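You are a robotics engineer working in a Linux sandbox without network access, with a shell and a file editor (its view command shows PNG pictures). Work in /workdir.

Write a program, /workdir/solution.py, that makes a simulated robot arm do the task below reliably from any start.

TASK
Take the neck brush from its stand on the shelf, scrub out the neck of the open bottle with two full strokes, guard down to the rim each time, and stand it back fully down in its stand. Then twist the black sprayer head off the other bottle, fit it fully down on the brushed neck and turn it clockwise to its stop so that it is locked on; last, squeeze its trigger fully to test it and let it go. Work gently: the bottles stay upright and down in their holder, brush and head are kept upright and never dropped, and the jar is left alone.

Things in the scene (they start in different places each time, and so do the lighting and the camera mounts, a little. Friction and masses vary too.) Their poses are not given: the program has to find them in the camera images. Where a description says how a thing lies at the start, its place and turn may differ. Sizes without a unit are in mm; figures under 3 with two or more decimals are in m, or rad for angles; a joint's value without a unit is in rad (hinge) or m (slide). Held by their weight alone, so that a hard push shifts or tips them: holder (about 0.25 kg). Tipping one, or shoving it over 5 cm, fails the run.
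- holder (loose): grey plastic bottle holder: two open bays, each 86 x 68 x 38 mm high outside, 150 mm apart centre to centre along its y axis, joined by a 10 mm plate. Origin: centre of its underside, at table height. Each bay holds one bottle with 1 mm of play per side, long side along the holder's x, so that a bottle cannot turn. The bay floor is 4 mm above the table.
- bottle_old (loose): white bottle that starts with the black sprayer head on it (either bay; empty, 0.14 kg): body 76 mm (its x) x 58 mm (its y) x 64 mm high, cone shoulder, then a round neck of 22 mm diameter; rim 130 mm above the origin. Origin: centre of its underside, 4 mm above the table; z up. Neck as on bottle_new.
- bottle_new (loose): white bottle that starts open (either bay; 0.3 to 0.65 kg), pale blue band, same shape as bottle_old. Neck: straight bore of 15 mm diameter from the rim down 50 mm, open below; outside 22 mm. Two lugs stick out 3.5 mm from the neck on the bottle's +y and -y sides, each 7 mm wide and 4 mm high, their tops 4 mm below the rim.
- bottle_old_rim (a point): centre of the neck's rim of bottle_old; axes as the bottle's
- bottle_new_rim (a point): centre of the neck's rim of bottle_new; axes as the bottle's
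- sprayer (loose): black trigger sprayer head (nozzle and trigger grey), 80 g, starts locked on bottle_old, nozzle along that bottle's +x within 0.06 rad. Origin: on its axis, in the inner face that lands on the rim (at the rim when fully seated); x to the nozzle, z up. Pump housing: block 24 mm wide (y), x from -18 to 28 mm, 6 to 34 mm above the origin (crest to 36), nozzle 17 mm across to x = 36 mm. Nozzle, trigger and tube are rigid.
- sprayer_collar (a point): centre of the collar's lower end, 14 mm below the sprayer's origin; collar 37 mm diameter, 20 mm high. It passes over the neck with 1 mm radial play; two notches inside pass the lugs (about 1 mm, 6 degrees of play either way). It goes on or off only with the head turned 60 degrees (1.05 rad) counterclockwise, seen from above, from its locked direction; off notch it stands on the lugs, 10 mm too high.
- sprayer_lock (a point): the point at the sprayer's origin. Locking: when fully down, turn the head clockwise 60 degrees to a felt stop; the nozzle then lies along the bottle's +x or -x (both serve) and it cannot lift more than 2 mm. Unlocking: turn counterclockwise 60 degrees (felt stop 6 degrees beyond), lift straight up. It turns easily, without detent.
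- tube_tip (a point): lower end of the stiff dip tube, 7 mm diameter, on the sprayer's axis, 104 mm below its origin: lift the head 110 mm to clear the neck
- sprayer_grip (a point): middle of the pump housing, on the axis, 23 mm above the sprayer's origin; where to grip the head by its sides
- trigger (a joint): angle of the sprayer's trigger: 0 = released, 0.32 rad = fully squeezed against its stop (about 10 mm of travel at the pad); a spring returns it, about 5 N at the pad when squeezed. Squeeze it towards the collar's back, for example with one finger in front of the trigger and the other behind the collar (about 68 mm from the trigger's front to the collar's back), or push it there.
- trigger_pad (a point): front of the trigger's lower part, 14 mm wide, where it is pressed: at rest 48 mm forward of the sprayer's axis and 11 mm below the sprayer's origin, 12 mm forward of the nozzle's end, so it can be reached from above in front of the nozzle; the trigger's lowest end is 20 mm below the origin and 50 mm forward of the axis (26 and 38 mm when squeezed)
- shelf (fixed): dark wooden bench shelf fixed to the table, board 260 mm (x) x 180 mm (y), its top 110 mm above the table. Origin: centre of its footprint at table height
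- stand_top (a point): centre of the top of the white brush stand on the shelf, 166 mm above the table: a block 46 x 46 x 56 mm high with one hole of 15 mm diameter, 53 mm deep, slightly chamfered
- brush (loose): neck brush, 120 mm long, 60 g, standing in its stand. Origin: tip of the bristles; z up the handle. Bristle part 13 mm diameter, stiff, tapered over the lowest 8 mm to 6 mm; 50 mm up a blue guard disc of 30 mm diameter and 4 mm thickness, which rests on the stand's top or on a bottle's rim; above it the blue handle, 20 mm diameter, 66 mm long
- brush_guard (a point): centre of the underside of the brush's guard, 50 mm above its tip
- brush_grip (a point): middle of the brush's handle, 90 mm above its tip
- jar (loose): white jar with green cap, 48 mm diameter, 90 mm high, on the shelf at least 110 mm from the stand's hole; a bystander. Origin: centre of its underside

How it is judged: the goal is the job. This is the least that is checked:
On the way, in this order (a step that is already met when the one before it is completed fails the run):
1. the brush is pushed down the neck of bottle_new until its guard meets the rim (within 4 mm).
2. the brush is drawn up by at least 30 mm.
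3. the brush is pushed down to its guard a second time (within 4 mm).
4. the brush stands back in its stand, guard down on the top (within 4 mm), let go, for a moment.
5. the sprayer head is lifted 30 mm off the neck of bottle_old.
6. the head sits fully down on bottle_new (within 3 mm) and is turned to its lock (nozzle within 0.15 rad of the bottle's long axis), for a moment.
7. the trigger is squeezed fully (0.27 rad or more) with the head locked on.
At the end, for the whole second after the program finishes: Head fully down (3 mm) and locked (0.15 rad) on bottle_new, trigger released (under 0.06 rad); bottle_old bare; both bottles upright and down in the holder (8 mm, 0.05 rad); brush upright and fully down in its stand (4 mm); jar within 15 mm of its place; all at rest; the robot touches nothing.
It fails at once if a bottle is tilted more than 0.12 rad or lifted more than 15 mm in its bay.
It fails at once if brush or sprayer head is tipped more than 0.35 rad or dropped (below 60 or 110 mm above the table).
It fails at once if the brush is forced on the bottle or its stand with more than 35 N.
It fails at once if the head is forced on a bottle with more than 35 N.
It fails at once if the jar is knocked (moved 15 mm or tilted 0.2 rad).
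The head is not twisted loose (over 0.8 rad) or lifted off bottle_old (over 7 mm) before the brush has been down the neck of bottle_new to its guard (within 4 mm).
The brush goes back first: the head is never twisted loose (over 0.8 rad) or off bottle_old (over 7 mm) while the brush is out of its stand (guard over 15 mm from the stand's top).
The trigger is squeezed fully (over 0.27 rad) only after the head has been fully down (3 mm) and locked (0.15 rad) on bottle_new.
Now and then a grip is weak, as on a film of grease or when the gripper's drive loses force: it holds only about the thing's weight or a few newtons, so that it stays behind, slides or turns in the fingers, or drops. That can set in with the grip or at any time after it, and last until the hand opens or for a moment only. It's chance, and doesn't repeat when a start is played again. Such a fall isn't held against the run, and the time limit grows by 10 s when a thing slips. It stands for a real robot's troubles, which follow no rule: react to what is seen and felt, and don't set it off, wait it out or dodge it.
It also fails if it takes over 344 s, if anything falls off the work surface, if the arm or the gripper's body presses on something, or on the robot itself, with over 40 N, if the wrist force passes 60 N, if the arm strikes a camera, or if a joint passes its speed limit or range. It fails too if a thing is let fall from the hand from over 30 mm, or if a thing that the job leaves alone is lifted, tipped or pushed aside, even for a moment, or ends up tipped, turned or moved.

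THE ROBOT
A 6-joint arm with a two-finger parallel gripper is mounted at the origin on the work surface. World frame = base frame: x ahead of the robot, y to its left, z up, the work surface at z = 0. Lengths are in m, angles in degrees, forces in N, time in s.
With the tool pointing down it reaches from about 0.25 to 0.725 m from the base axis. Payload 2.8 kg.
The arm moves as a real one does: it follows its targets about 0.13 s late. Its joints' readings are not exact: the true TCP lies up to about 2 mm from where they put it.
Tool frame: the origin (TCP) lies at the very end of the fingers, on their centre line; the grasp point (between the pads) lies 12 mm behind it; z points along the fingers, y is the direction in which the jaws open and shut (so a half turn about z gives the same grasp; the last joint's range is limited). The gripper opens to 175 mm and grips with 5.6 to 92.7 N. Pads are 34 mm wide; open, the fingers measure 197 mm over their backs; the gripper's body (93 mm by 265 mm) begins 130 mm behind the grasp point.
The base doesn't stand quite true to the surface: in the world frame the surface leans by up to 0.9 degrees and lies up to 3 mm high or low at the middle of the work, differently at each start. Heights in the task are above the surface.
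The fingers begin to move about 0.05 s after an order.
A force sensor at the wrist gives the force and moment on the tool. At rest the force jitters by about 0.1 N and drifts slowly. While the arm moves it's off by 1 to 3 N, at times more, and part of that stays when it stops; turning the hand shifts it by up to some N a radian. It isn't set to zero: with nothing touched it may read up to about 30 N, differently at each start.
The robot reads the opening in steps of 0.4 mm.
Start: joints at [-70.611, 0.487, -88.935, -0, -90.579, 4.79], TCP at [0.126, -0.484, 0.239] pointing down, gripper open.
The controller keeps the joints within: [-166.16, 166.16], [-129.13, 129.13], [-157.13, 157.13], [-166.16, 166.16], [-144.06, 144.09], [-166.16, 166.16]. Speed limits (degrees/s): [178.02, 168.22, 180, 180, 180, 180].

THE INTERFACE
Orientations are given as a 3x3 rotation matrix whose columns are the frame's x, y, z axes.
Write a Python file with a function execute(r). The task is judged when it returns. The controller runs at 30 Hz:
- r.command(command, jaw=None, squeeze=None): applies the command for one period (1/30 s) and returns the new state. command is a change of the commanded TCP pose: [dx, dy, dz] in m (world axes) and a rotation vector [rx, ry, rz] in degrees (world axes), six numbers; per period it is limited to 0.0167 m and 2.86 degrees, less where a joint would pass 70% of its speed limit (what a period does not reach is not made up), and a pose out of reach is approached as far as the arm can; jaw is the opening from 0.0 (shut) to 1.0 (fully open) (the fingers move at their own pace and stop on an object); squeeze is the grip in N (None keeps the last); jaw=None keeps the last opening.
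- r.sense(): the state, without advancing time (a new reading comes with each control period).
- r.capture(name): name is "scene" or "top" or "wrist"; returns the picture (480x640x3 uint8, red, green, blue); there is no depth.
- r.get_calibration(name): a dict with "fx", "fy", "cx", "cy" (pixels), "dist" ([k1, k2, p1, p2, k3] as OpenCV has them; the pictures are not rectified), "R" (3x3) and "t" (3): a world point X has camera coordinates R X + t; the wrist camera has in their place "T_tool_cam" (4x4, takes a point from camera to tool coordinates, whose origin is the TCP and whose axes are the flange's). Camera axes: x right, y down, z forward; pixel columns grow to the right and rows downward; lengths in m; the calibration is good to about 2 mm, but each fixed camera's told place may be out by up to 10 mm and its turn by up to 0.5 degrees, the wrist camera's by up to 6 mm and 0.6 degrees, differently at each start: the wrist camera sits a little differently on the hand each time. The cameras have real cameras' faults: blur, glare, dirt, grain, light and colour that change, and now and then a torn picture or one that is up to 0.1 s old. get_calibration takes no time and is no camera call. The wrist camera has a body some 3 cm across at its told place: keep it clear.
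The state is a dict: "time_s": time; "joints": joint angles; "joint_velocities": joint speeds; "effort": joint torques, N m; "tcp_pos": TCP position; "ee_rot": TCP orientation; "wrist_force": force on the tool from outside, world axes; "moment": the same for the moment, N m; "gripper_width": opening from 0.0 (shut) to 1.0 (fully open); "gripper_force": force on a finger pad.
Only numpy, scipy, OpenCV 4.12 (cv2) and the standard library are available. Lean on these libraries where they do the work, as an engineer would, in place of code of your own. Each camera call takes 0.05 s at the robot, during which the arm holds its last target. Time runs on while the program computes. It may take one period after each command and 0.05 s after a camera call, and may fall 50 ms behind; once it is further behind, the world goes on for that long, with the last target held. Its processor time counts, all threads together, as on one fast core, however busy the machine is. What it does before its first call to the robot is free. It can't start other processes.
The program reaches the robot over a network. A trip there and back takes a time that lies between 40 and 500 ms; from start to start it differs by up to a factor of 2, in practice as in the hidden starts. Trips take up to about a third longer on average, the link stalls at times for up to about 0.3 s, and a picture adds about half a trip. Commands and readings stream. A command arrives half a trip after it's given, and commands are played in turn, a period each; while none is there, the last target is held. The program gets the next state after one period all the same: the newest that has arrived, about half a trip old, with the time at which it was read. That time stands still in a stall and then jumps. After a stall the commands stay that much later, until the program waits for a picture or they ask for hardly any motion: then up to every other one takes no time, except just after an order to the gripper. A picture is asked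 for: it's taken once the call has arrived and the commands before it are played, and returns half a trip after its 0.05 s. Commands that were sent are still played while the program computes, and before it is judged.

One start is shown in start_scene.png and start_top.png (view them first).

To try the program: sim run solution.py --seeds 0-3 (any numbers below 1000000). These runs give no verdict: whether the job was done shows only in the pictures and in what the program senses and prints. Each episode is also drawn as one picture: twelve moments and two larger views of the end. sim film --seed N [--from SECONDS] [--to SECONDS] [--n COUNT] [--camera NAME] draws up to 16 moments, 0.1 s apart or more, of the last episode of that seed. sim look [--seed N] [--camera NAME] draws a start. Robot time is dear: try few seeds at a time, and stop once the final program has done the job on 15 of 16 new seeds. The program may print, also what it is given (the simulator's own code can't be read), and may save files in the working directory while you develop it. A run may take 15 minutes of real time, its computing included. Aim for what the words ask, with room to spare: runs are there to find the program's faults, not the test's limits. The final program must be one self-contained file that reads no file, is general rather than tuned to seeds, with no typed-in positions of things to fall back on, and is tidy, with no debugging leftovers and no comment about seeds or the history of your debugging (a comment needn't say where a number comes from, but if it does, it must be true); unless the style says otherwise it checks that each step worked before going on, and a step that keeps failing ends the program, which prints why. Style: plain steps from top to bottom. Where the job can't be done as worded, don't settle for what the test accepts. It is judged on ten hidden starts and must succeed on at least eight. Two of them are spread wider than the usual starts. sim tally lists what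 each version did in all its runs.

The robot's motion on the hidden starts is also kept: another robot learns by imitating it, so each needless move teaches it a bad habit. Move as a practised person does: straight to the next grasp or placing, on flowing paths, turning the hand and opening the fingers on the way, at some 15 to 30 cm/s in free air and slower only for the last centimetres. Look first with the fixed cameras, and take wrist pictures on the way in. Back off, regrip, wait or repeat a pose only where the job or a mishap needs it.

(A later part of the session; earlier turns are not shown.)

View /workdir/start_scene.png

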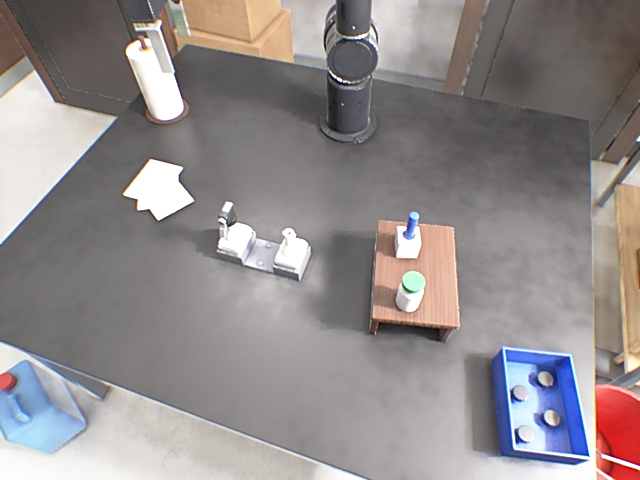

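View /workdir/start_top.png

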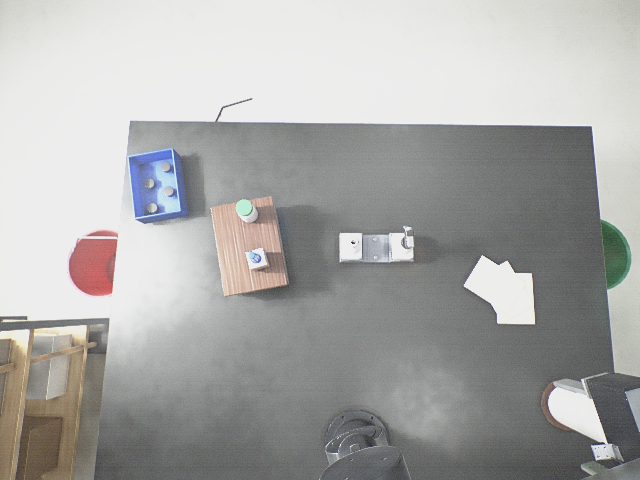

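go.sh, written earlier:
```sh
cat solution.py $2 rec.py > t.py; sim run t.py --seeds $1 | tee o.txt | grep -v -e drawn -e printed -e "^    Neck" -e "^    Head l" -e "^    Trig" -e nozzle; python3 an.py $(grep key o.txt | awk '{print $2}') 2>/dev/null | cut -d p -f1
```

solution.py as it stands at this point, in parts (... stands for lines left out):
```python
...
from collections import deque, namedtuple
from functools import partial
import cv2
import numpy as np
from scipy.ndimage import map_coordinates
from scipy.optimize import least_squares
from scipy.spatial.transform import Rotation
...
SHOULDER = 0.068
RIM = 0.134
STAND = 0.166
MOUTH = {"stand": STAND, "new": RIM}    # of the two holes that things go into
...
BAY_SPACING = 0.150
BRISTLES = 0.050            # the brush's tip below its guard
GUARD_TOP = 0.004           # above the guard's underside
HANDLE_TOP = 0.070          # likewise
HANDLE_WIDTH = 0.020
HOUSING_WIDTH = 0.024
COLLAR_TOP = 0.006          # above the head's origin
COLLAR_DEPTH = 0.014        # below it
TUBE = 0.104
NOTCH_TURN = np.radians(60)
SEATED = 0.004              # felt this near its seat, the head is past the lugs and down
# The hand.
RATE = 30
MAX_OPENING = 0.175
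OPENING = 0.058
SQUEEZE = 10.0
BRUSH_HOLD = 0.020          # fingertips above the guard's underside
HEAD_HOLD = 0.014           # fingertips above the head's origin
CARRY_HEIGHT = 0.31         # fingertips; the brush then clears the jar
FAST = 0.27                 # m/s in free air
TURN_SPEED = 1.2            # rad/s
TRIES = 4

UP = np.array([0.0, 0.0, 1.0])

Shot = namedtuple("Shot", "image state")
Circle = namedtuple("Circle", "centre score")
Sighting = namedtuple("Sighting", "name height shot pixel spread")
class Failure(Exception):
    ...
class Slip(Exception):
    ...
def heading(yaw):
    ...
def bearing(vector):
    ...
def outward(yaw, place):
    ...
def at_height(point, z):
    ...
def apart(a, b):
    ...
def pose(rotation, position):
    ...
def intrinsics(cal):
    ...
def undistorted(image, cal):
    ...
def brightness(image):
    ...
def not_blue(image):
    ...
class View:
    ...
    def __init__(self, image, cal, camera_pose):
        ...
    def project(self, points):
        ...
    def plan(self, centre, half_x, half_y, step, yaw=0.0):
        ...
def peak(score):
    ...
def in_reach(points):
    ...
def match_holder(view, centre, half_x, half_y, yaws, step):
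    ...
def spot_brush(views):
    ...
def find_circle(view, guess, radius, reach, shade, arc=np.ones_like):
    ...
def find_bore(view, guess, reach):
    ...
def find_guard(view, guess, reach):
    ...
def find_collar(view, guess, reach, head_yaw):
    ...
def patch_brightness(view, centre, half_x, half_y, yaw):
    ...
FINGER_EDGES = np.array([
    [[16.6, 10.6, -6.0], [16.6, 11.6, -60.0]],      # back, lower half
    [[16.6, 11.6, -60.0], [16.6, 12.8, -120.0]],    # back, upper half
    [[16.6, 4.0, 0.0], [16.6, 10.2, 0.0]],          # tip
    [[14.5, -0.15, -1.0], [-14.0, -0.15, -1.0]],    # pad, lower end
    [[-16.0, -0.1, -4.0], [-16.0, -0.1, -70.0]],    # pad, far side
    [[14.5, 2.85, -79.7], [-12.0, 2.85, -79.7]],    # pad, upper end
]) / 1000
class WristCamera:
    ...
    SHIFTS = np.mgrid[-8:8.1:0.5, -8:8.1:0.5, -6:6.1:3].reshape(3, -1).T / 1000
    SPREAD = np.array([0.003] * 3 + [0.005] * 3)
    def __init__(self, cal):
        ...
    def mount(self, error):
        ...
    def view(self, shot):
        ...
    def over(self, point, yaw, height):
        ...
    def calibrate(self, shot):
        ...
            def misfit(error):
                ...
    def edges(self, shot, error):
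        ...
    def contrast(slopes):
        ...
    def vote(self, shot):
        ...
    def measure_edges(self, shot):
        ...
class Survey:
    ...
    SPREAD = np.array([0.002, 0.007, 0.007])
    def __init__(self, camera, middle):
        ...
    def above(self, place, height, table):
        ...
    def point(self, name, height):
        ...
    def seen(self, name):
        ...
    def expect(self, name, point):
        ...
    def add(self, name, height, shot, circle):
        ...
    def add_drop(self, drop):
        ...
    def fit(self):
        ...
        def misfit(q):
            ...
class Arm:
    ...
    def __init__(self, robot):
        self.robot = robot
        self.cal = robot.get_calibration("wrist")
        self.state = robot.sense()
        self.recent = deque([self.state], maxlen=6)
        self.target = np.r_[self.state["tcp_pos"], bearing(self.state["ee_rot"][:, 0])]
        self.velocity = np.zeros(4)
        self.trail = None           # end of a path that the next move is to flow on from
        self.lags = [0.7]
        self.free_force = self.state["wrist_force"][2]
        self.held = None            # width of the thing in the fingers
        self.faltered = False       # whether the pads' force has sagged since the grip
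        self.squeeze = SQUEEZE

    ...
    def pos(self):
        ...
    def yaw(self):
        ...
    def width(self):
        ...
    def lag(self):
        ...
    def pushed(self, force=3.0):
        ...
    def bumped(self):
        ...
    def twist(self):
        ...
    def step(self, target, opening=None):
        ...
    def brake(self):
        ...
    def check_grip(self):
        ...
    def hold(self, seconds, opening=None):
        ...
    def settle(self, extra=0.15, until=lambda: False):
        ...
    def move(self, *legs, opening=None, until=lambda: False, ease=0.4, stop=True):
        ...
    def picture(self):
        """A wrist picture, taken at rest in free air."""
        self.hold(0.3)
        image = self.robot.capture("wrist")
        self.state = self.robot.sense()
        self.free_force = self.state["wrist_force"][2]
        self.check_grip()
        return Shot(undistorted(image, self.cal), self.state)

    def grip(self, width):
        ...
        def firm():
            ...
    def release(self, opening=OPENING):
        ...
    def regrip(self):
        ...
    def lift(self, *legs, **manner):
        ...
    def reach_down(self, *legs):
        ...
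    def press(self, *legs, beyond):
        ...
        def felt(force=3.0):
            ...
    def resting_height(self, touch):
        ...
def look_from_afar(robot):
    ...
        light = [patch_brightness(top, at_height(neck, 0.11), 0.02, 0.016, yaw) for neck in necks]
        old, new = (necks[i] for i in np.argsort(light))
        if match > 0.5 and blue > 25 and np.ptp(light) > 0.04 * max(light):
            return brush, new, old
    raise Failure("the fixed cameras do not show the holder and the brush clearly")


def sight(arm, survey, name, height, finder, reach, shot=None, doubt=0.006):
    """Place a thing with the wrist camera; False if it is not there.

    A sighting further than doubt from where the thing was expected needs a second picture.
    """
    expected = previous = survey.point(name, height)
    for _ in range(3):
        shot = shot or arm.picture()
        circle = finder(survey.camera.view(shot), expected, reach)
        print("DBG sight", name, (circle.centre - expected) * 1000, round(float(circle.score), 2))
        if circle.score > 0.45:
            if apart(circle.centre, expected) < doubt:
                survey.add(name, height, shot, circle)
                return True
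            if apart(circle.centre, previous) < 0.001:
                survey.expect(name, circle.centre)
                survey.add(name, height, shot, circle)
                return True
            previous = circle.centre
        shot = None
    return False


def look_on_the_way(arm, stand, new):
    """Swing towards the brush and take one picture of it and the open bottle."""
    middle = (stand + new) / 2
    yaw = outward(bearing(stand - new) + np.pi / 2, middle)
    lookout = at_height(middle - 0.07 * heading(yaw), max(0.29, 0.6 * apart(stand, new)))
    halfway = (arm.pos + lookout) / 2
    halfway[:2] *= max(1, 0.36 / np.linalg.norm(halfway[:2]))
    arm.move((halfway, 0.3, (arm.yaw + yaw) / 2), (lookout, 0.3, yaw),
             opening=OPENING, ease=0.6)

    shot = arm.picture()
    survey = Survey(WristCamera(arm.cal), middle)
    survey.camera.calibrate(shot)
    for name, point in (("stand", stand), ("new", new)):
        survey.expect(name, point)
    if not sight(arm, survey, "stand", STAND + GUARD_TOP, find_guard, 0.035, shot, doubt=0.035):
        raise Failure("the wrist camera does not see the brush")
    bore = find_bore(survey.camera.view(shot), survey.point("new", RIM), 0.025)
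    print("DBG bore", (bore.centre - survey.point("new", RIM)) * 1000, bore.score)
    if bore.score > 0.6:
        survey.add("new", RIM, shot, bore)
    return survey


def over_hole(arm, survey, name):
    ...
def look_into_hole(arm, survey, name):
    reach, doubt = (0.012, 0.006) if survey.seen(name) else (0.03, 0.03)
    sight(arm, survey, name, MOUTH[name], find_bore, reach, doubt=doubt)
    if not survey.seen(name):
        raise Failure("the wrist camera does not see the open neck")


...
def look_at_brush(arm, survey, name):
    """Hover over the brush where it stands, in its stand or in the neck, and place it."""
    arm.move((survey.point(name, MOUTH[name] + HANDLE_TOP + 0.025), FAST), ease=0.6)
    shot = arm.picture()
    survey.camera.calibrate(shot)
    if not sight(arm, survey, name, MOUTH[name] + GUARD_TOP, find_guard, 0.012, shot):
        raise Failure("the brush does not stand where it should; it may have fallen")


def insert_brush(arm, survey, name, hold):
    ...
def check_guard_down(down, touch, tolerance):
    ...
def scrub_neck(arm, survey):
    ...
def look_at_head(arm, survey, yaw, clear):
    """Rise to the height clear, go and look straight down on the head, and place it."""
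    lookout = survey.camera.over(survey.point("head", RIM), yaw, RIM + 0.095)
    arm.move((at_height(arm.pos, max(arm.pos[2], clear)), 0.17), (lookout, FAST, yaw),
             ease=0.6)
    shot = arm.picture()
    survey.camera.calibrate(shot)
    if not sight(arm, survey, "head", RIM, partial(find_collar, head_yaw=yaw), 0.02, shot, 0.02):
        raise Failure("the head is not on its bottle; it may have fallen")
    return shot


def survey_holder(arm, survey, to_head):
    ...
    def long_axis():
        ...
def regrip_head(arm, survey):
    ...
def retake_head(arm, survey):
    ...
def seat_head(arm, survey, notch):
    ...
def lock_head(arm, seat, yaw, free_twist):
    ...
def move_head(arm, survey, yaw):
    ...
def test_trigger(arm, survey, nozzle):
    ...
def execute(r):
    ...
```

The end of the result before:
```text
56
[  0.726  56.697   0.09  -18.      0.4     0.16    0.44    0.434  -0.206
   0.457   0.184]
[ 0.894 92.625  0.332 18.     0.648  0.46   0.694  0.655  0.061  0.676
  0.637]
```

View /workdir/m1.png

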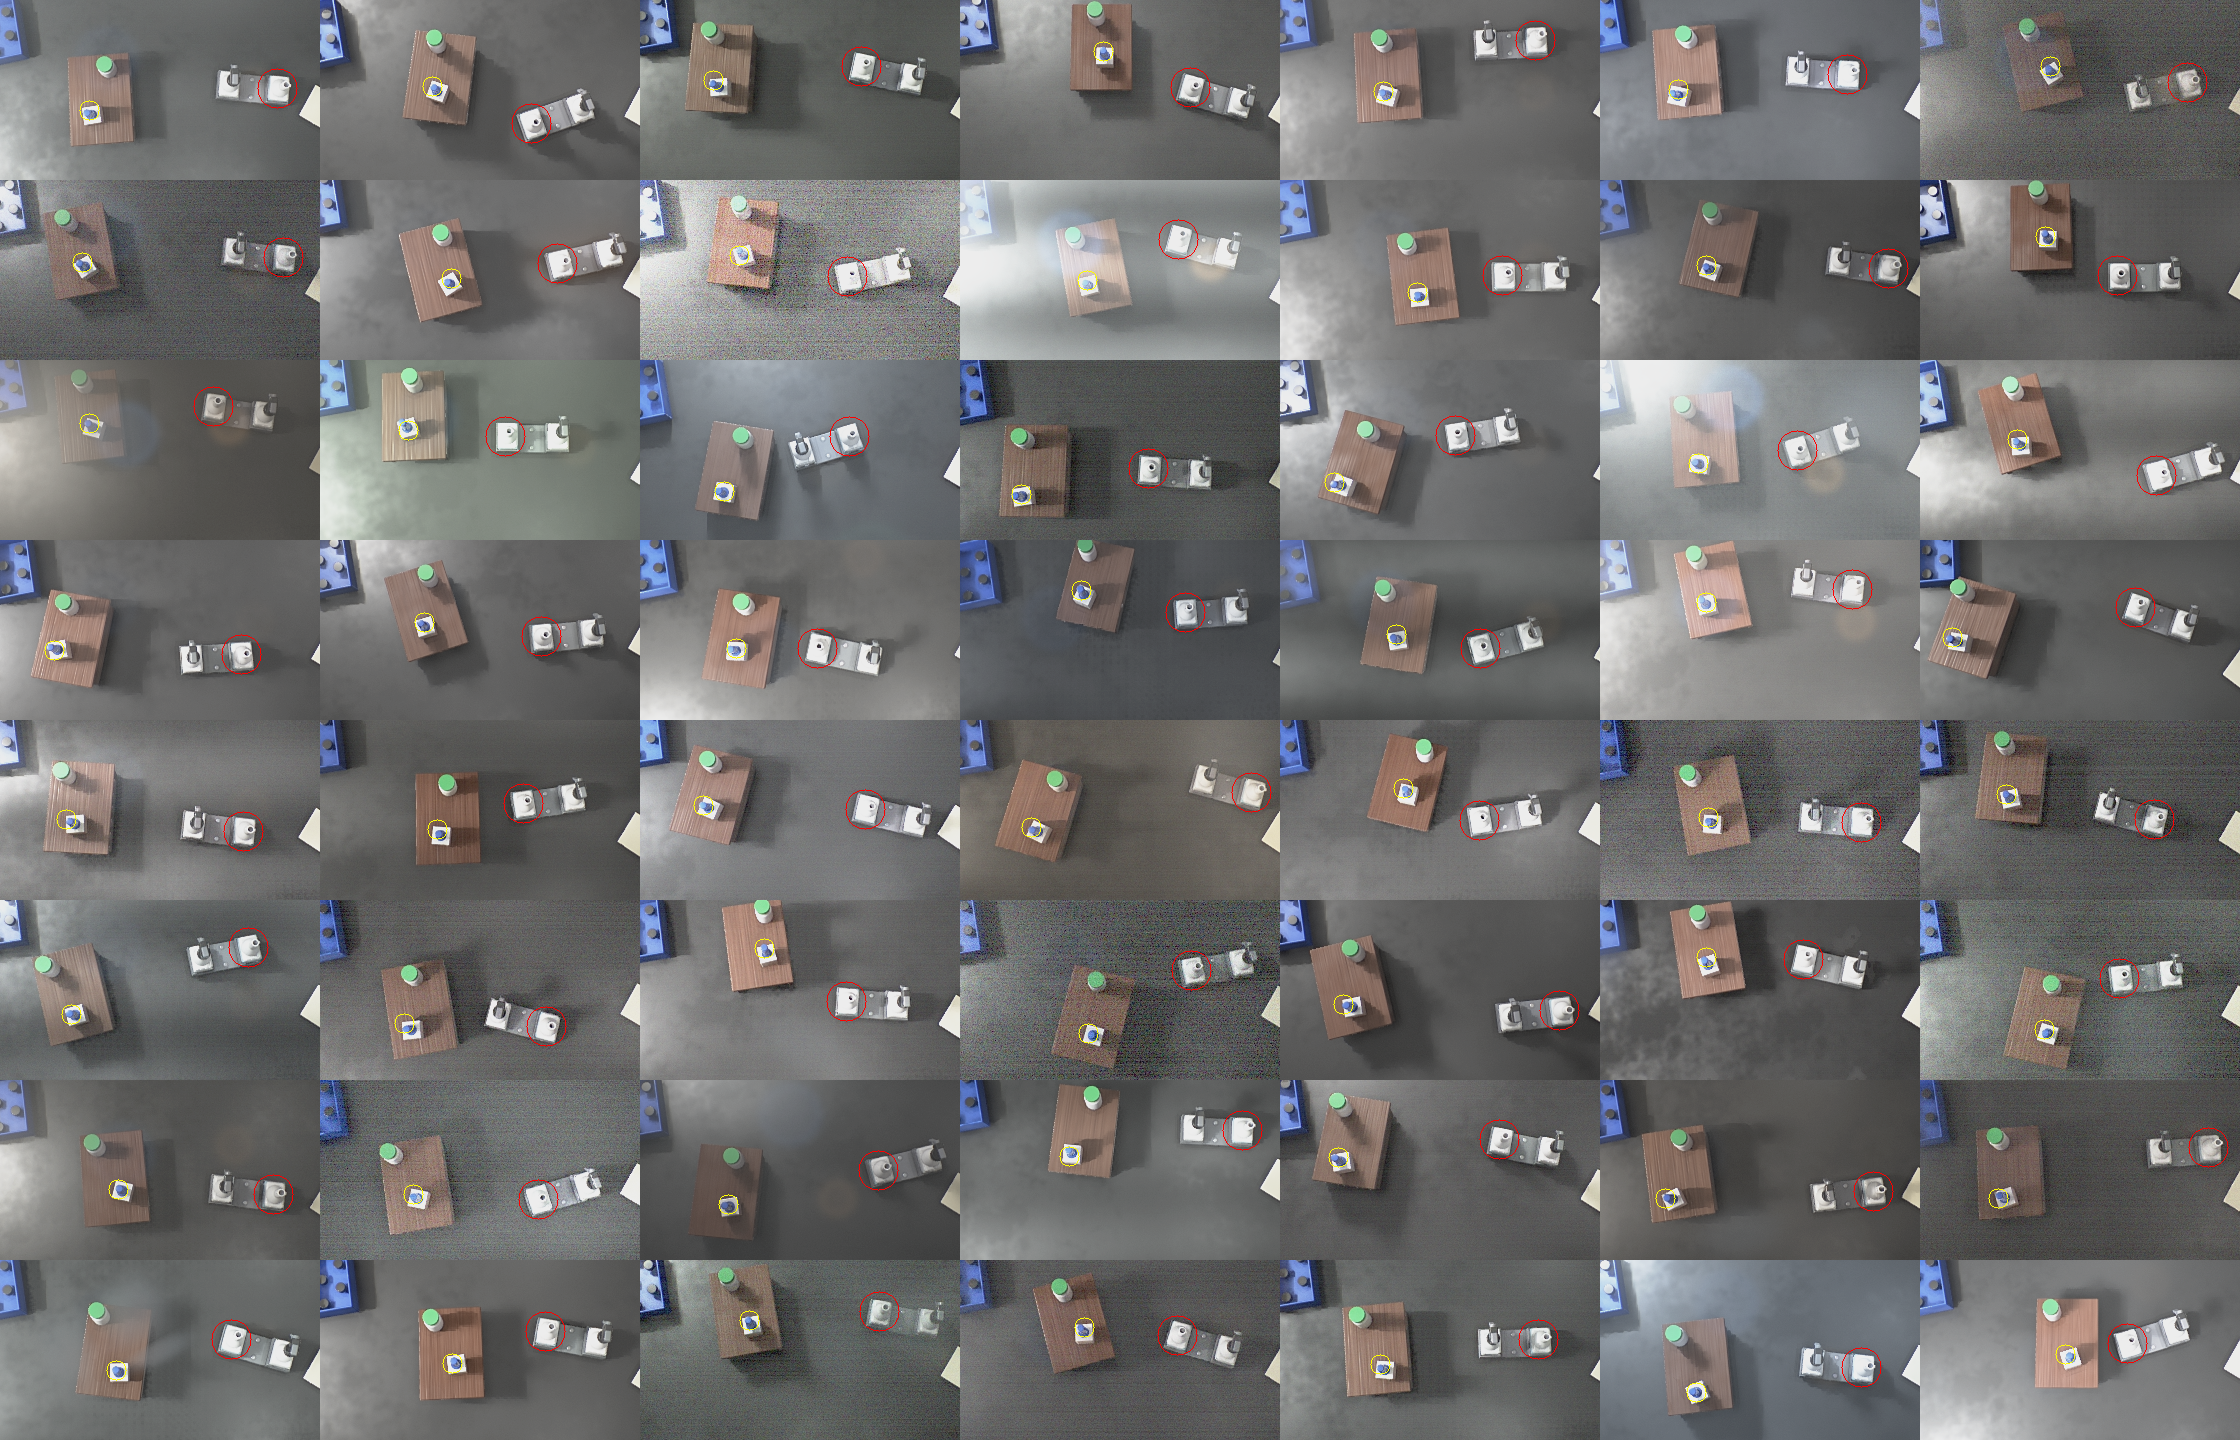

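```bash
cd /workdir; cat > e3.py <<'E'
exec(open('ed.py').read())
between('def sight(','def look_on_the_way','''def sight(arm, survey, name, height, finder, shot=None, pictures=3):
    """Place a thing with the wrist camera, starting with shot if given; False if not found."""
    expected = previous = survey.point(name, height)
    known = survey.seen(name)
    for _ in range(pictures):
        shot = shot or arm.picture()
        view = survey.camera.view(shot)
        circle, enough = finder(view, expected, 0.03), 0.6
        if circle.score < enough and known:
            # In glare a faint circle will do, if it lies where the thing was seen before.
            circle, enough = finder(view, expected, 0.004), 0.45
        print("DBG sight", name, (circle.centre - expected) * 1000, round(float(circle.score), 2))
        if circle.score > enough:
            moved = known and apart(circle.centre, expected) > 0.006
            if not moved or apart(circle.centre, previous) < 0.0015:
                if moved:
                    survey.expect(name, circle.centre)
                survey.add(name, height, shot, circle)
                return True
            previous = circle.centre
        shot = None
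    return False


''')
rep("0.6 * apart(stand, new)","0.63 * apart(stand, new)")
between('    for name, point in (("stand", stand)','    return survey','''    survey.expect("stand", stand)
    survey.expect("new", new)
    sight(arm, survey, "stand", STAND + GUARD_TOP, find_guard, shot, pictures=1)
    sight(arm, survey, "new", RIM, find_bore, shot, pictures=1)
''')
between('    reach, doubt = (0.012','    if not survey.seen(name)','''    sight(arm, survey, name, MOUTH[name], find_bore)
''')
rep("find_guard, 0.012, shot)","find_guard, shot)")
rep("head_yaw=yaw), 0.02, shot, 0.02)","head_yaw=yaw), shot)")
rep("find_bore, 0.01, shot, doubt=0.004)","find_bore, shot)")
save()
E
python3 e3.py; cat > v12.py <<'E'
import pickle,glob,subprocess,os
from solution import *
class F:
    def __init__(s,D): s.D=D
    def get_calibration(s,n): return s.D[n][0]
    def capture(s,n): return s.D[n][1]
A=[pickle.load(open(f,'rb')) for f in glob.glob('d/f_*')]
sm=lambda i:(lambda g:(g-g.mean())/g.std())(cv2.resize(i.astype('f4')[...,0]-i[...,2],(80,60),interpolation=cv2.INTER_AREA))
for s in range(100,140):
    p=subprocess.run(['sim','look','--seed',str(s),'--camera','top'],capture_output=True,text=True).stdout.split()[-1]
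    g=sm(cv2.imread(p)[...,::-1]); D=max(A,key=lambda D:(sm(D['top'][1])*g).mean()); b,n,h=look_from_afar(F(D))
    print(s,b[:2].round(2),n[:2].round(2),'rb %.2f rn %.2f d %.2f dir %d'%(np.hypot(*b[:2]),max(np.hypot(*n[:2]),np.hypot(*h[:2])),apart(b,n),np.degrees(bearing(b-n))))
E
python3 v12.py
```

```text
100 [0.43 0.29] [ 0.41 -0.1 ] rb 0.52 rn 0.46 d 0.39 dir 87
101 [0.48 0.28] [ 0.66 -0.14] rb 0.56 rn 0.67 d 0.45 dir 112
102 [0.47 0.3 ] [ 0.54 -0.23] rb 0.56 rn 0.59 d 0.54 dir 97
103 [0.47 0.2 ] [ 0.52 -0.09] rb 0.51 rn 0.60 d 0.30 dir 100
104 [0.58 0.26] [ 0.61 -0.01] rb 0.64 rn 0.61 d 0.27 dir 94
105 [0.57 0.33] [0.58 0.08] rb 0.66 rn 0.58 d 0.26 dir 92
106 [0.6  0.21] [0.51 0.02] rb 0.64 rn 0.52 d 0.22 dir 64
107 [0.56 0.2 ] [ 0.48 -0.02] rb 0.59 rn 0.53 d 0.22 dir 71
108 [0.47 0.23] [ 0.48 -0.2 ] rb 0.52 rn 0.52 d 0.43 dir 91
109 [0.47 0.34] [ 0.46 -0.15] rb 0.58 rn 0.48 d 0.49 dir 89
110 [0.44 0.2 ] [ 0.5  -0.04] rb 0.48 rn 0.54 d 0.25 dir 104
111 [0.45 0.36] [ 0.47 -0.23] rb 0.58 rn 0.52 d 0.58 dir 91
112 [0.56 0.22] [ 0.56 -0.04] rb 0.60 rn 0.56 d 0.26 dir 91
113 [0.47 0.42] [ 0.47 -0.09] rb 0.63 rn 0.48 d 0.51 dir 89
114 [0.45 0.36] [ 0.45 -0.23] rb 0.58 rn 0.50 d 0.59 dir 90
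115 [0.55 0.2 ] [ 0.52 -0.19] rb 0.59 rn 0.55 d 0.39 dir 85
116 [0.47 0.29] [0.51 0.02] rb 0.55 rn 0.56 d 0.27 dir 98
117 [0.41 0.39] [0.48 0.06] rb 0.57 rn 0.49 d 0.34 dir 102
118 [0.57 0.28] [ 0.62 -0.13] rb 0.64 rn 0.65 d 0.42 dir 97
119 [0.46 0.31] [0.47 0.1 ] rb 0.55 rn 0.48 d 0.21 dir 92
120 [0.41 0.2 ] [ 0.57 -0.01] rb 0.46 rn 0.60 d 0.26 dir 125
121 [0.45 0.32] [ 0.6  -0.28] rb 0.55 rn 0.66 d 0.62 dir 103
122 [0.5  0.27] [ 0.5  -0.25] rb 0.57 rn 0.56 d 0.52 dir 89
123 [0.6  0.26] [ 0.65 -0.11] rb 0.65 rn 0.68 d 0.38 dir 98
124 [0.45 0.41] [0.59 0.09] rb 0.61 rn 0.61 d 0.34 dir 113
125 [0.56 0.32] [ 0.63 -0.03] rb 0.65 rn 0.63 d 0.35 dir 101
126 [0.48 0.16] [ 0.53 -0.02] rb 0.51 rn 0.59 d 0.18 dir 103
127 [0.43 0.3 ] [ 0.54 -0.11] rb 0.53 rn 0.64 d 0.43 dir 104
128 [0.53 0.25] [ 0.63 -0.25] rb 0.59 rn 0.67 d 0.51 dir 100
129 [0.51 0.26] [0.48 0.03] rb 0.57 rn 0.53 d 0.23 dir 83
130 [0.64 0.21] [ 0.51 -0.02] rb 0.67 rn 0.53 d 0.26 dir 61
131 [0.51 0.36] [ 0.58 -0.05] rb 0.63 rn 0.58 d 0.41 dir 99
132 [0.57 0.29] [ 0.47 -0.09] rb 0.64 rn 0.56 d 0.39 dir 75
133 [0.65 0.25] [ 0.61 -0.05] rb 0.69 rn 0.64 d 0.30 dir 82
134 [0.4  0.18] [ 0.58 -0.11] rb 0.44 rn 0.66 d 0.34 dir 121
135 [0.53 0.24] [ 0.43 -0.03] rb 0.58 rn 0.51 d 0.29 dir 70
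136 [0.51 0.34] [ 0.56 -0.13] rb 0.61 rn 0.58 d 0.47 dir 96
137 [0.51 0.29] [ 0.48 -0.04] rb 0.58 rn 0.52 d 0.33 dir 85
138 [0.45 0.28] [ 0.44 -0.06] rb 0.53 rn 0.52 d 0.34 dir 88
139 [0.47 0.34] [ 0.6  -0.28] rb 0.58 rn 0.66 d 0.64 dir 101
Traceback (most recent call last):
  File "/workdir/e3.py", line 37, in <module>
    rep("find_bore, 0.01, shot, doubt=0.004)","find_bore, shot)")
    ~~~^^^^^^^^^^^^^^^^^^^^^^^^^^^^^^^^^^^^^^^^^^^^^^^^^^^^^^^^^^
  File "<string>", line 4, in rep
AssertionError: find_bore, 0.01, shot, doubt=0.004)
```

```bash
cd /workdir; sed -i 's/find_bore, 0.01, shot, doubt=0.004)/find_bore, 0.01, shot)/' e3.py; python3 e3.py && sh go.sh 126,130,133,139,120,123
```

```text
seed 126: ran (41.37 s, 0.32 s of it while the program computed)
  peaks (forces smoothed over 0.04 s; joint_speed as a share of its limit): {'wrist_N': 22.19, 'joint_speed': 0.38}
    key 99363
    DBG sight stand [-4.68 -8.09  0.  ] 0.85
    DBG sight new [3.29 0.45 0.  ] 0.83
    DBG sight stand [-0.9   0.98  0.  ] 0.89
    DBG sight new [-0.11 -0.48  0.  ] 0.95
    DBG insert new 2.5227049573958436 [-3.03  0.41 15.33]
    DBG stroke 1.3183368548675967
    DBG insert stand 0.573589347259984 [-0.83  0.67  3.4 ]
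    DBG sight head [ 2.39 -1.33  0.  ] 0.89
    DBG sight new [-0.11 -0.44  0.  ] 0.9
    DBG spacing 151.26989187181263
    DBG seat 0.08681892287357162
    DBG twist 0.085 0.14229825106050795 0.02062532069682965
    DBG trigger 55.98719560992339 14.468127664003987
    DBG 0.43333333333333335 [ 1.59  2.79 -1.4   2.62 -7.16  1.02] [-1.84  1.25 -4.03]
seed 130: ran (45.95 s, 0.33 s of it while the program computed)
  peaks (forces smoothed over 0.04 s; joint_speed as a share of its limit): {'wrist_N': 12.84, 'joint_speed': 0.38}
    key 80730
    DBG sight stand [-4.12 -5.24  0.  ] 0.82
    DBG sight new [  2.79 -11.67   0.  ] 0.88
    DBG sight stand [-1.14  0.01  0.  ] 0.84
    DBG sight new [ 0.5  -0.96  0.  ] 0.95
    DBG insert new 0.5617864391219141 [-0.32 -0.01  0.06]
    DBG stroke 0.2731804971009555
    DBG insert stand 0.3986852298499821 [-0.4  -0.34  0.83]
    DBG sight head [ 3.5  -1.03  0.  ] 0.88
    DBG sight new [ 0.79 -0.45  0.  ] 0.93
    DBG spacing 151.38470299994262
    DBG seat 1.0613887840796032
    DBG twist 0.085 0.13381043455569638 0.012511633522566718
    DBG trigger 55.63507488281696 13.408244317397475
    DBG 0.55 [ 1.94 -4.23 -2.35  0.36  0.07  8.46] [0.17 2.21 4.69]
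seed 133: ran (59.05 s, 0.51 s of it while the program computed)
  peaks (forces smoothed over 0.04 s; joint_speed as a share of its limit): {'wrist_N': 13.68, 'joint_speed': 0.38}
    key 130321
    DBG sight stand [-12.62  -3.8    0.  ] 0.85
    DBG sight new [ 1.34 -6.31  0.  ] 0.89
    DBG sight stand [-0.32  0.55  0.  ] 0.88
    DBG sight new [ 0.79 -0.55  0.  ] 0.95
    DBG insert new None [ 0.15 -0.05  0.  ]
    Gripping the brush again: it gave way in the fingers.
    DBG sight new [-1.17 -0.44  0.  ] 0.88
    The grip faltered; gripping again.
    DBG stroke 0.49780673112034823
    DBG stroke 0.5026274532360375
    DBG insert stand -0.8406854677301956 [-0.78  0.12  2.76]
    DBG sight head [ 2.54 -0.01  0.  ] 0.88
    DBG sight new [0.16 1.03 0.  ] 0.92
    DBG spacing 150.37519788785764
    DBG seat 0.7067126957307768
    DBG twist 0.085 0.10736825923446508 0.0
    DBG trigger 55.63507488281696 13.389823877660092
    DBG 0.4666666666666667 [-3.85 -1.01 -0.51 -5.11 -5.08 -7.85] [ 0.04  0.1  -2.87]
seed 139: ran (50.66 s, 0.33 s of it while the program computed)
  peaks (forces smoothed over 0.04 s; joint_speed as a share of its limit): {'wrist_N': 14.32, 'joint_speed': 0.38}
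    key 71703
    DBG sight stand [-9.41  0.86  0.  ] 0.82
    DBG sight new [-1.44 -1.91  0.  ] 0.79
    DBG sight stand [-3.31 -0.44  0.  ] 0.9
    DBG sight new [ 2.19 -2.57  0.  ] 0.94
    DBG insert new 1.5408075591477888 [-1.05 -0.03  9.28]
    DBG stroke 0.36763282417787146
    DBG insert stand 0.25512056631038504 [ 0.03 -0.67  3.08]
    DBG sight head [0.83 0.98 0.  ] 0.91
    DBG sight new [-1.88  0.07  0.  ] 0.92
    DBG spacing 150.21098026904832
    DBG seat 1.6776699346450208
    DBG twist 0.085 0.07471154663289861 0.017855995073167586
    DBG trigger 55.98719560992339 13.568647698266432
    DBG 0.6333333333333333 [1.53 3.38 0.9  8.64 2.66 2.28] [-0.43 -1.55  7.94]
seed 120: ran (49.77 s, 0.29 s of it while the program computed)
  peaks (forces smoothed over 0.04 s; joint_speed as a share of its limit): {'wrist_N': 15.41, 'joint_speed': 0.38}
    key 85976
    DBG sight stand [-4.28  4.56  0.  ] 0.71
    DBG sight new [4.37 5.29 0.  ] 0.41
    DBG sight stand [-2.46  1.01  0.  ] 0.76
    DBG sight new [6.1  2.61 0.  ] 0.89
    DBG insert new 0.37864672503504226 [ 0.15 -0.01  0.29]
    DBG stroke 0.2645233482755083
    DBG insert stand 0.31017112102538213 [-0.69  0.66  2.64]
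    DBG sight head [-2.91 -0.77  0.  ] 0.78
    DBG sight new [ 0.51 -1.44  0.  ] 0.73
    DBG spacing 150.80677663582003
    DBG seat -0.22441840808545832
    DBG twist 0.085 0.15124053895565975 0.014581373274089399
    DBG trigger 55.63507488281696 13.855056726663015
    DBG 0.6 [-1.67  2.6  -3.02 -3.58 -3.5  -3.09] [-2.52 -0.46  0.5 ]
seed 123: ran (45.68 s, 0.3 s of it while the program computed)
  peaks (forces smoothed over 0.04 s; joint_speed as a share of its limit): {'wrist_N': 12.66, 'joint_speed': 0.38}
    key 95639
    DBG sight stand [-8.01 -7.01  0.  ] 0.88
    DBG sight new [ -4.79 -14.6    0.  ] 0.66
    DBG sight stand [-1.68 -0.34  0.  ] 0.89
    DBG sight new [ 1.54 -1.32  0.  ] 0.94
    DBG insert new -0.38620917371526287 [-1.12 -0.08  4.09]
    DBG stroke 0.29176453314494477
    DBG insert stand 0.5409083971789075 [-0.16 -0.34  2.33]
    DBG sight head [-2.86  0.23  0.  ] 0.89
    DBG sight new [0.55 0.24 0.  ] 0.92
    DBG spacing 151.32452313222043
    DBG seat 0.42591363083385736
    DBG twist 0.085 0.09033099947507894 0.006521419254068693
    DBG trigger 55.63507488281696 14.336488883526686
    DBG 0.5 [ 0.3   1.29  1.13 -1.06 -1.96  4.12] [-0.08 -0.96  6.89]
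6 run
99363 collar [-0.2  0.5  0.6] 
80730 collar [-0.2  0.5  0.5] 
130321 collar [-0.2  1.   0.8] 
71703 collar [0.2 0.3 0.3] 
85976 collar [-0.4  1.7  0.7] 
95639 collar [0.1 0.3 0. ]
```

```bash
cd /workdir; cat > an2.py <<'E'
import pickle,sys,glob,numpy as np,os
np.set_printoptions(precision=1,suppress=True,linewidth=170)
A=[];B=[]
for k in sys.argv[1:]:
    D=pickle.load(open(f'd/r_{k}.pkl','rb'));L=D['log'];g=lambda k:np.array([l[3][k] for l in L])
    P,F,W,t,gf,J=g('tcp_pos'),g('wrist_force'),g('gripper_width')*175,g('time_s'),g('gripper_force'),g('joints');C=np.array([l[0] for l in L])[:,:3]+D['p0']['tcp_pos']
    n=np.arange(len(P)); br=(abs(W-20)<1)&(gf>5); hd=(abs(W-24)<1)&(gf>5); out=[]
    for m,last,lo,hi in((br,P[br][P[br,2].argmin()],55,90),(br,P[br][-1],55,90),(hd,P[hd][-1],16,45)):
        near=m&(np.linalg.norm(P[:,:2]-last[:2],axis=1)<.003)&(np.gradient(P[:,2])<-1e-4); h=(P[:,2]-last[2])*1000
        a=near&(h>lo)&(h<hi); b=near&(h<9)&(h>3); out+=[(F[b].mean(0)-F[a].mean(0))[:2]]
    i=np.where(hd)[0]; j=i[0]; e=(P-C)[np.where(hd&(P[:,2]<P[hd][-1,2]+.012))[0][-60]]*1000
    print(k,'neck,stand,collar',*out,'grip',(F[j+3:j+8].mean(0)-F[j-10:j-5].mean(0))[:2],'side',np.sign(P[hd][-1,1]-P[j,1]),'err',e)
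    q=np.radians(J[::20]); A.append(np.c_[q[:,1:3],np.sqrt((P[::20,:2]**2).sum(1)-.0418**2),P[::20,2]])
A=np.vstack(A); from scipy.optimize import least_squares
def fk(p,a,b): return p[0]*np.sin(-a)+p[1]*np.sin(-a-b),p[2]+p[0]*np.cos(a)+p[1]*np.cos(a+b)
r=least_squares(lambda p:np.concatenate(fk(p,A[:,0],A[:,1]))-np.r_[A[:,2],A[:,3]],[.4,.4,0]); print(r.x*1000,abs(r.fun).max(),A[:,1].max())
for z in(.12,.23,.28,.31,.38): print(z,np.sqrt((r.x[0]+r.x[1])**2-(z-r.x[2])**2).round(3))
E
python3 an2.py 99363 80730 130321 71703 85976 95639 105850 117394 101494 90456
```

```text
99363 neck,stand,collar [0.3 0.2] [0.3 0.6] [0.1 0.3] grip [-0.   0.5] side 1.0 err [ 0.1 -0.4 -0.5]
80730 neck,stand,collar [0.3 0.5] [0.1 0.3] [-0.1  0.5] grip [0.4 0.1] side 1.0 err [ 0.2 -0.2 -0.5]
130321 neck,stand,collar [0.  0.5] [0.4 0.2] [-0.3  1.5] grip [-0.   0.4] side 1.0 err [ 0.1  0.  -0.5]
71703 neck,stand,collar [-0.1  0.3] [-0.1 -0.1] [0.2 0.4] grip [-0.1 -0.3] side -1.0 err [ 0.2 -0.4 -0.6]
85976 neck,stand,collar [-1.   0.4] [-0.3  0.3] [-0.4  1.7] grip [0.2 0.2] side 1.0 err [ 0.2 -0.2 -0.3]
95639 neck,stand,collar [-0.5  0.1] [ 0.3 -0.1] [0.2 0.2] grip [-0.1 -0.1] side 1.0 err [ 0.1  0.1 -0.4]
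105850 neck,stand,collar [-1.1  0.6] [-0.2 -0.1] [-0.3  0.6] grip [ 0.4 -0.1] side 1.0 err [ 0.3 -0.3 -0.6]
117394 neck,stand,collar [ 0.1 -0.4] [0.4 0.1] [-0.3  0.3] grip [0.3 0.2] side 1.0 err [ 0.2 -0.2 -0.4]
101494 neck,stand,collar [0.7 0.6] [1.7 0.6] [-0.2  0.3] grip [ 0.3 -0.2] side -1.0 err [ 0.2 -0.4 -0.2]
90456 neck,stand,collar [-0.6 -0.4] [0.7 1.3] [ 0.1 -0.1] grip [ 0.3 -0. ] side 1.0 err [ 0.2 -0.4 -0.6]
[-781.   391.3  834.3] 0.39853285704436725 -0.7188703073971809
0.12 nan
0.23 nan
0.28 nan
0.31 nan
0.38 nan
/workdir/an2.py:17: RuntimeWarning: invalid value encountered in sqrt
  for z in(.12,.23,.28,.31,.38): print(z,np.sqrt((r.x[0]+r.x[1])**2-(z-r.x[2])**2).round(3))
```

```bash
cd /workdir; python3 - <<'E'
import pickle,glob,numpy as np
A=[]
for f in glob.glob('d/r_*')[:12]:
    for l in pickle.load(open(f,'rb'))['log'][::25]: A.append([*np.radians(l[3]['joints']),np.hypot(*l[3]['tcp_pos'][:2]),l[3]['tcp_pos'][2]])
A=np.array(A); r=np.sqrt(A[:,6]**2-.0418**2); print(np.degrees(A[:,:6]).min(0).round(),np.degrees(A[:,:6]).max(0).round())
for sg in(1,-1):
    a,b=A[:,1],A[:,1]+sg*A[:,2]; X=np.c_[np.sin(a),np.cos(a),np.sin(b),np.cos(b),np.ones(len(a))]
    for y in(r,A[:,7]): c=np.linalg.lstsq(X,y,rcond=None)[0]; print(sg,c.round(3),abs(X@c-y).max().round(4))
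E
```

```text
[ -71.  -22. -106.   -0. -103.  -85.] [ 49.  30. -49.   0. -77. 115.]
1 [ 0.325 -0.098 -0.024  0.014  0.566] 0.0116
1 [-0.894  0.962  0.269  0.447 -0.463] 0.0218
-1 [ 0.35  -0.008  0.499 -0.001  0.004] 0.0027
-1 [ 0.     0.351 -0.     0.495 -0.118] 0.0001
```

```bash
cd /workdir; cat > e4.py <<'E'
exec(open('ed.py').read())
rep("CARRY_HEIGHT = 0.31 ","CARRY_HEIGHT = 0.30 ")
rep('''        self.free_force = self.state["wrist_force"][2]
        self.check_grip()''','''        self.free_force = self.state["wrist_force"][2]
        # Commands are relative, so keep the target true; part of a small gap is only friction.
        gap = self.state["tcp_pos"] - self.pos
        self.target = self.target + np.r_[gap, 0] * (1 if np.linalg.norm(gap) > 0.003 else 0.3)
        self.check_grip()''')
save()
E
python3 e4.py; cat > inj.py <<'E'

import sys as _s
_ex=execute; _press=Arm.press; _lift=Arm.lift
_F={}; _cnt={}
def _due(tag):
    _cnt[tag]=_cnt.get(tag,0)+1; return _F['plan'].get((tag,_cnt[tag]))
def press(self,*legs,beyond):
    fr=_s._getframe(1); tag=fr.f_code.co_name+fr.f_locals.get('name',''); f=_due(tag)
    if f is not None:
        print('INJECT',tag,f)
        if f=='drop': _F['drop']=legs[-1][0][2]+.03; _F['w']=self.held
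        else:
            legs=[(l[0]+np.array([f[0],f[1],0])/1000,l[1],*([y+f[2] for y in l[2:]] )) for l in legs]
    return _press(self,*legs,beyond=beyond)
def lift(self,*legs,**k):
    tag='lift%d'%round(self.held*1000); f=_due(tag)
    if f:
        print('INJECT',tag,f); _F[f]=self.pos[2]; _F['w']=self.held
    return _lift(self,*legs,**k)
Arm.press=press; Arm.lift=lift
class _Bad:
    def __init__(s,r): s.r=r; s.capture=r.capture; s.get_calibration=r.get_calibration
    def sense(s): return s.fake(s.r.sense())
    def fake(s,st):
        st=dict(st); z=st['tcp_pos'][2]
        if 'stay' in _F:
            gone=z>_F['stay']+(.05 if _F['w']<.022 else .022)
            st['gripper_force']=0 if gone else 10; st['gripper_width']=0 if gone else _F['w']/.175
        if 'falter' in _F and z>_F['falter']+.003: st['gripper_force']=2
        if 'dropped' in _F and st['gripper_force']<5: st['gripper_width']=0
        return st
    def command(s,c,jaw=None,squeeze=None):
        if jaw is not None:
            for k in('stay','falter','dropped'): _F.pop(k,0)
        if 'drop' in _F and s.r.sense()['tcp_pos'][2]<_F['drop']+.06: _F['dropped']=_F.pop('drop')
        if 'stay' in _F or 'dropped' in _F: jaw=(_F['w']+.005)/.175
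        return s.fake(s.r.command(c,jaw=jaw,squeeze=squeeze))
_P={99363:{('insert_brushnew',1):(7,0,0),('lift20',3):'stay',('lift24',1):'stay',('seat_head',1):(3.6,0,0)},
    80730:{('lift20',1):'falter',('insert_brushstand',1):(0,8,0),('lift24',1):'falter',('seat_head',1):(0,7,0),('seat_head',2):(0,0,.3)},
    95639:{('lift20',2):'stay',('seat_head',1):'drop'}}
def execute(r):
    _F.clear(); _cnt.clear(); _F['plan']=_P[int(r.get_calibration('top')['t'][0]*1e6)]; _ex(_Bad(r))
E
sed -i 's/ -e "^    Neck" -e "^    Head l" -e "^    Trig"//' go.sh; sh go.sh 126,130,123 inj.py | grep -v "DBG sight"
```

```text
seed 126: stopped at 57.50 s: the force at the wrist passed 60 N (57.5 s, 0.53 s of it while the program computed)
  peaks (forces smoothed over 0.04 s; joint_speed as a share of its limit): {'wrist_N': 60.14, 'joint_speed': 0.38}
    key 99363
    INJECT insert_brushnew (7, 0, 0)
    DBG insert new 2.461605728908883 [-2.75  0.61 15.28]
    DBG stroke 0.30924494114156764
    INJECT lift20 stay
    Gripping the brush again: it slid out of the fingers.
    DBG insert stand -0.2726635097419772 [-0.37  0.32  2.9 ]
    Neck scrubbed twice; brush back in its stand.
    DBG spacing 150.92344402937945
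    INJECT lift24 stay
    Gripping the head again: it slid out of the fingers.
    DBG regrip 2.471164820652488
    INJECT seat_head (3.6, 0, 0)
    DBG seat 13.079888309457443
    The head did not stop at its seat; feeling where it is.
seed 130: stopped at 27.11 s: the force at the wrist passed 60 N (27.11 s, 0.17 s of it while the program computed)
  peaks (forces smoothed over 0.04 s; joint_speed as a share of its limit): {'wrist_N': 62.27, 'joint_speed': 0.29}
    key 80730
    INJECT lift20 falter
    The grip faltered; gripping again.
    DBG insert new 0.19745301903470458 [ 0.05 -0.07  1.58]
    DBG stroke 0.2505267449576798
    INJECT insert_brushstand (0, 8, 0)
seed 123: ran (68.94 s, 0.59 s of it while the program computed)
  peaks (forces smoothed over 0.04 s; joint_speed as a share of its limit): {'wrist_N': 13.81, 'joint_speed': 0.38}
    key 95639
    DBG insert new -0.5447822427425697 [-0.42 -0.12  3.95]
    INJECT lift20 stay
    DBG stroke None
    Gripping the brush again: it gave way in the fingers.
    DBG stroke 0.536964197399098
    DBG insert stand 0.6472006825863907 [-0.78 -0.93  7.16]
    Neck scrubbed twice; brush back in its stand.
    DBG spacing 151.21982276854567
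    INJECT seat_head drop
    Gripping the head again: it slid out of the fingers.
    DBG regrip 1.465991234127939
    DBG twist 0.085 0.0831287448146888 0.0
    Head locked on the brushed neck.
    DBG trigger 55.98719560992339 14.261480353306979
    Trigger squeezed to its stop and let go.
    DBG 0.5 [ 0.21  1.25  1.11 -1.4  -1.74  4.38] [-0.14 -0.96  7.04]
3 run
99363 collar [-0.2  0.5  0.6] 
80730 collar [-0.2  0.5  0.5] 
95639 collar [nan nan nan]
```

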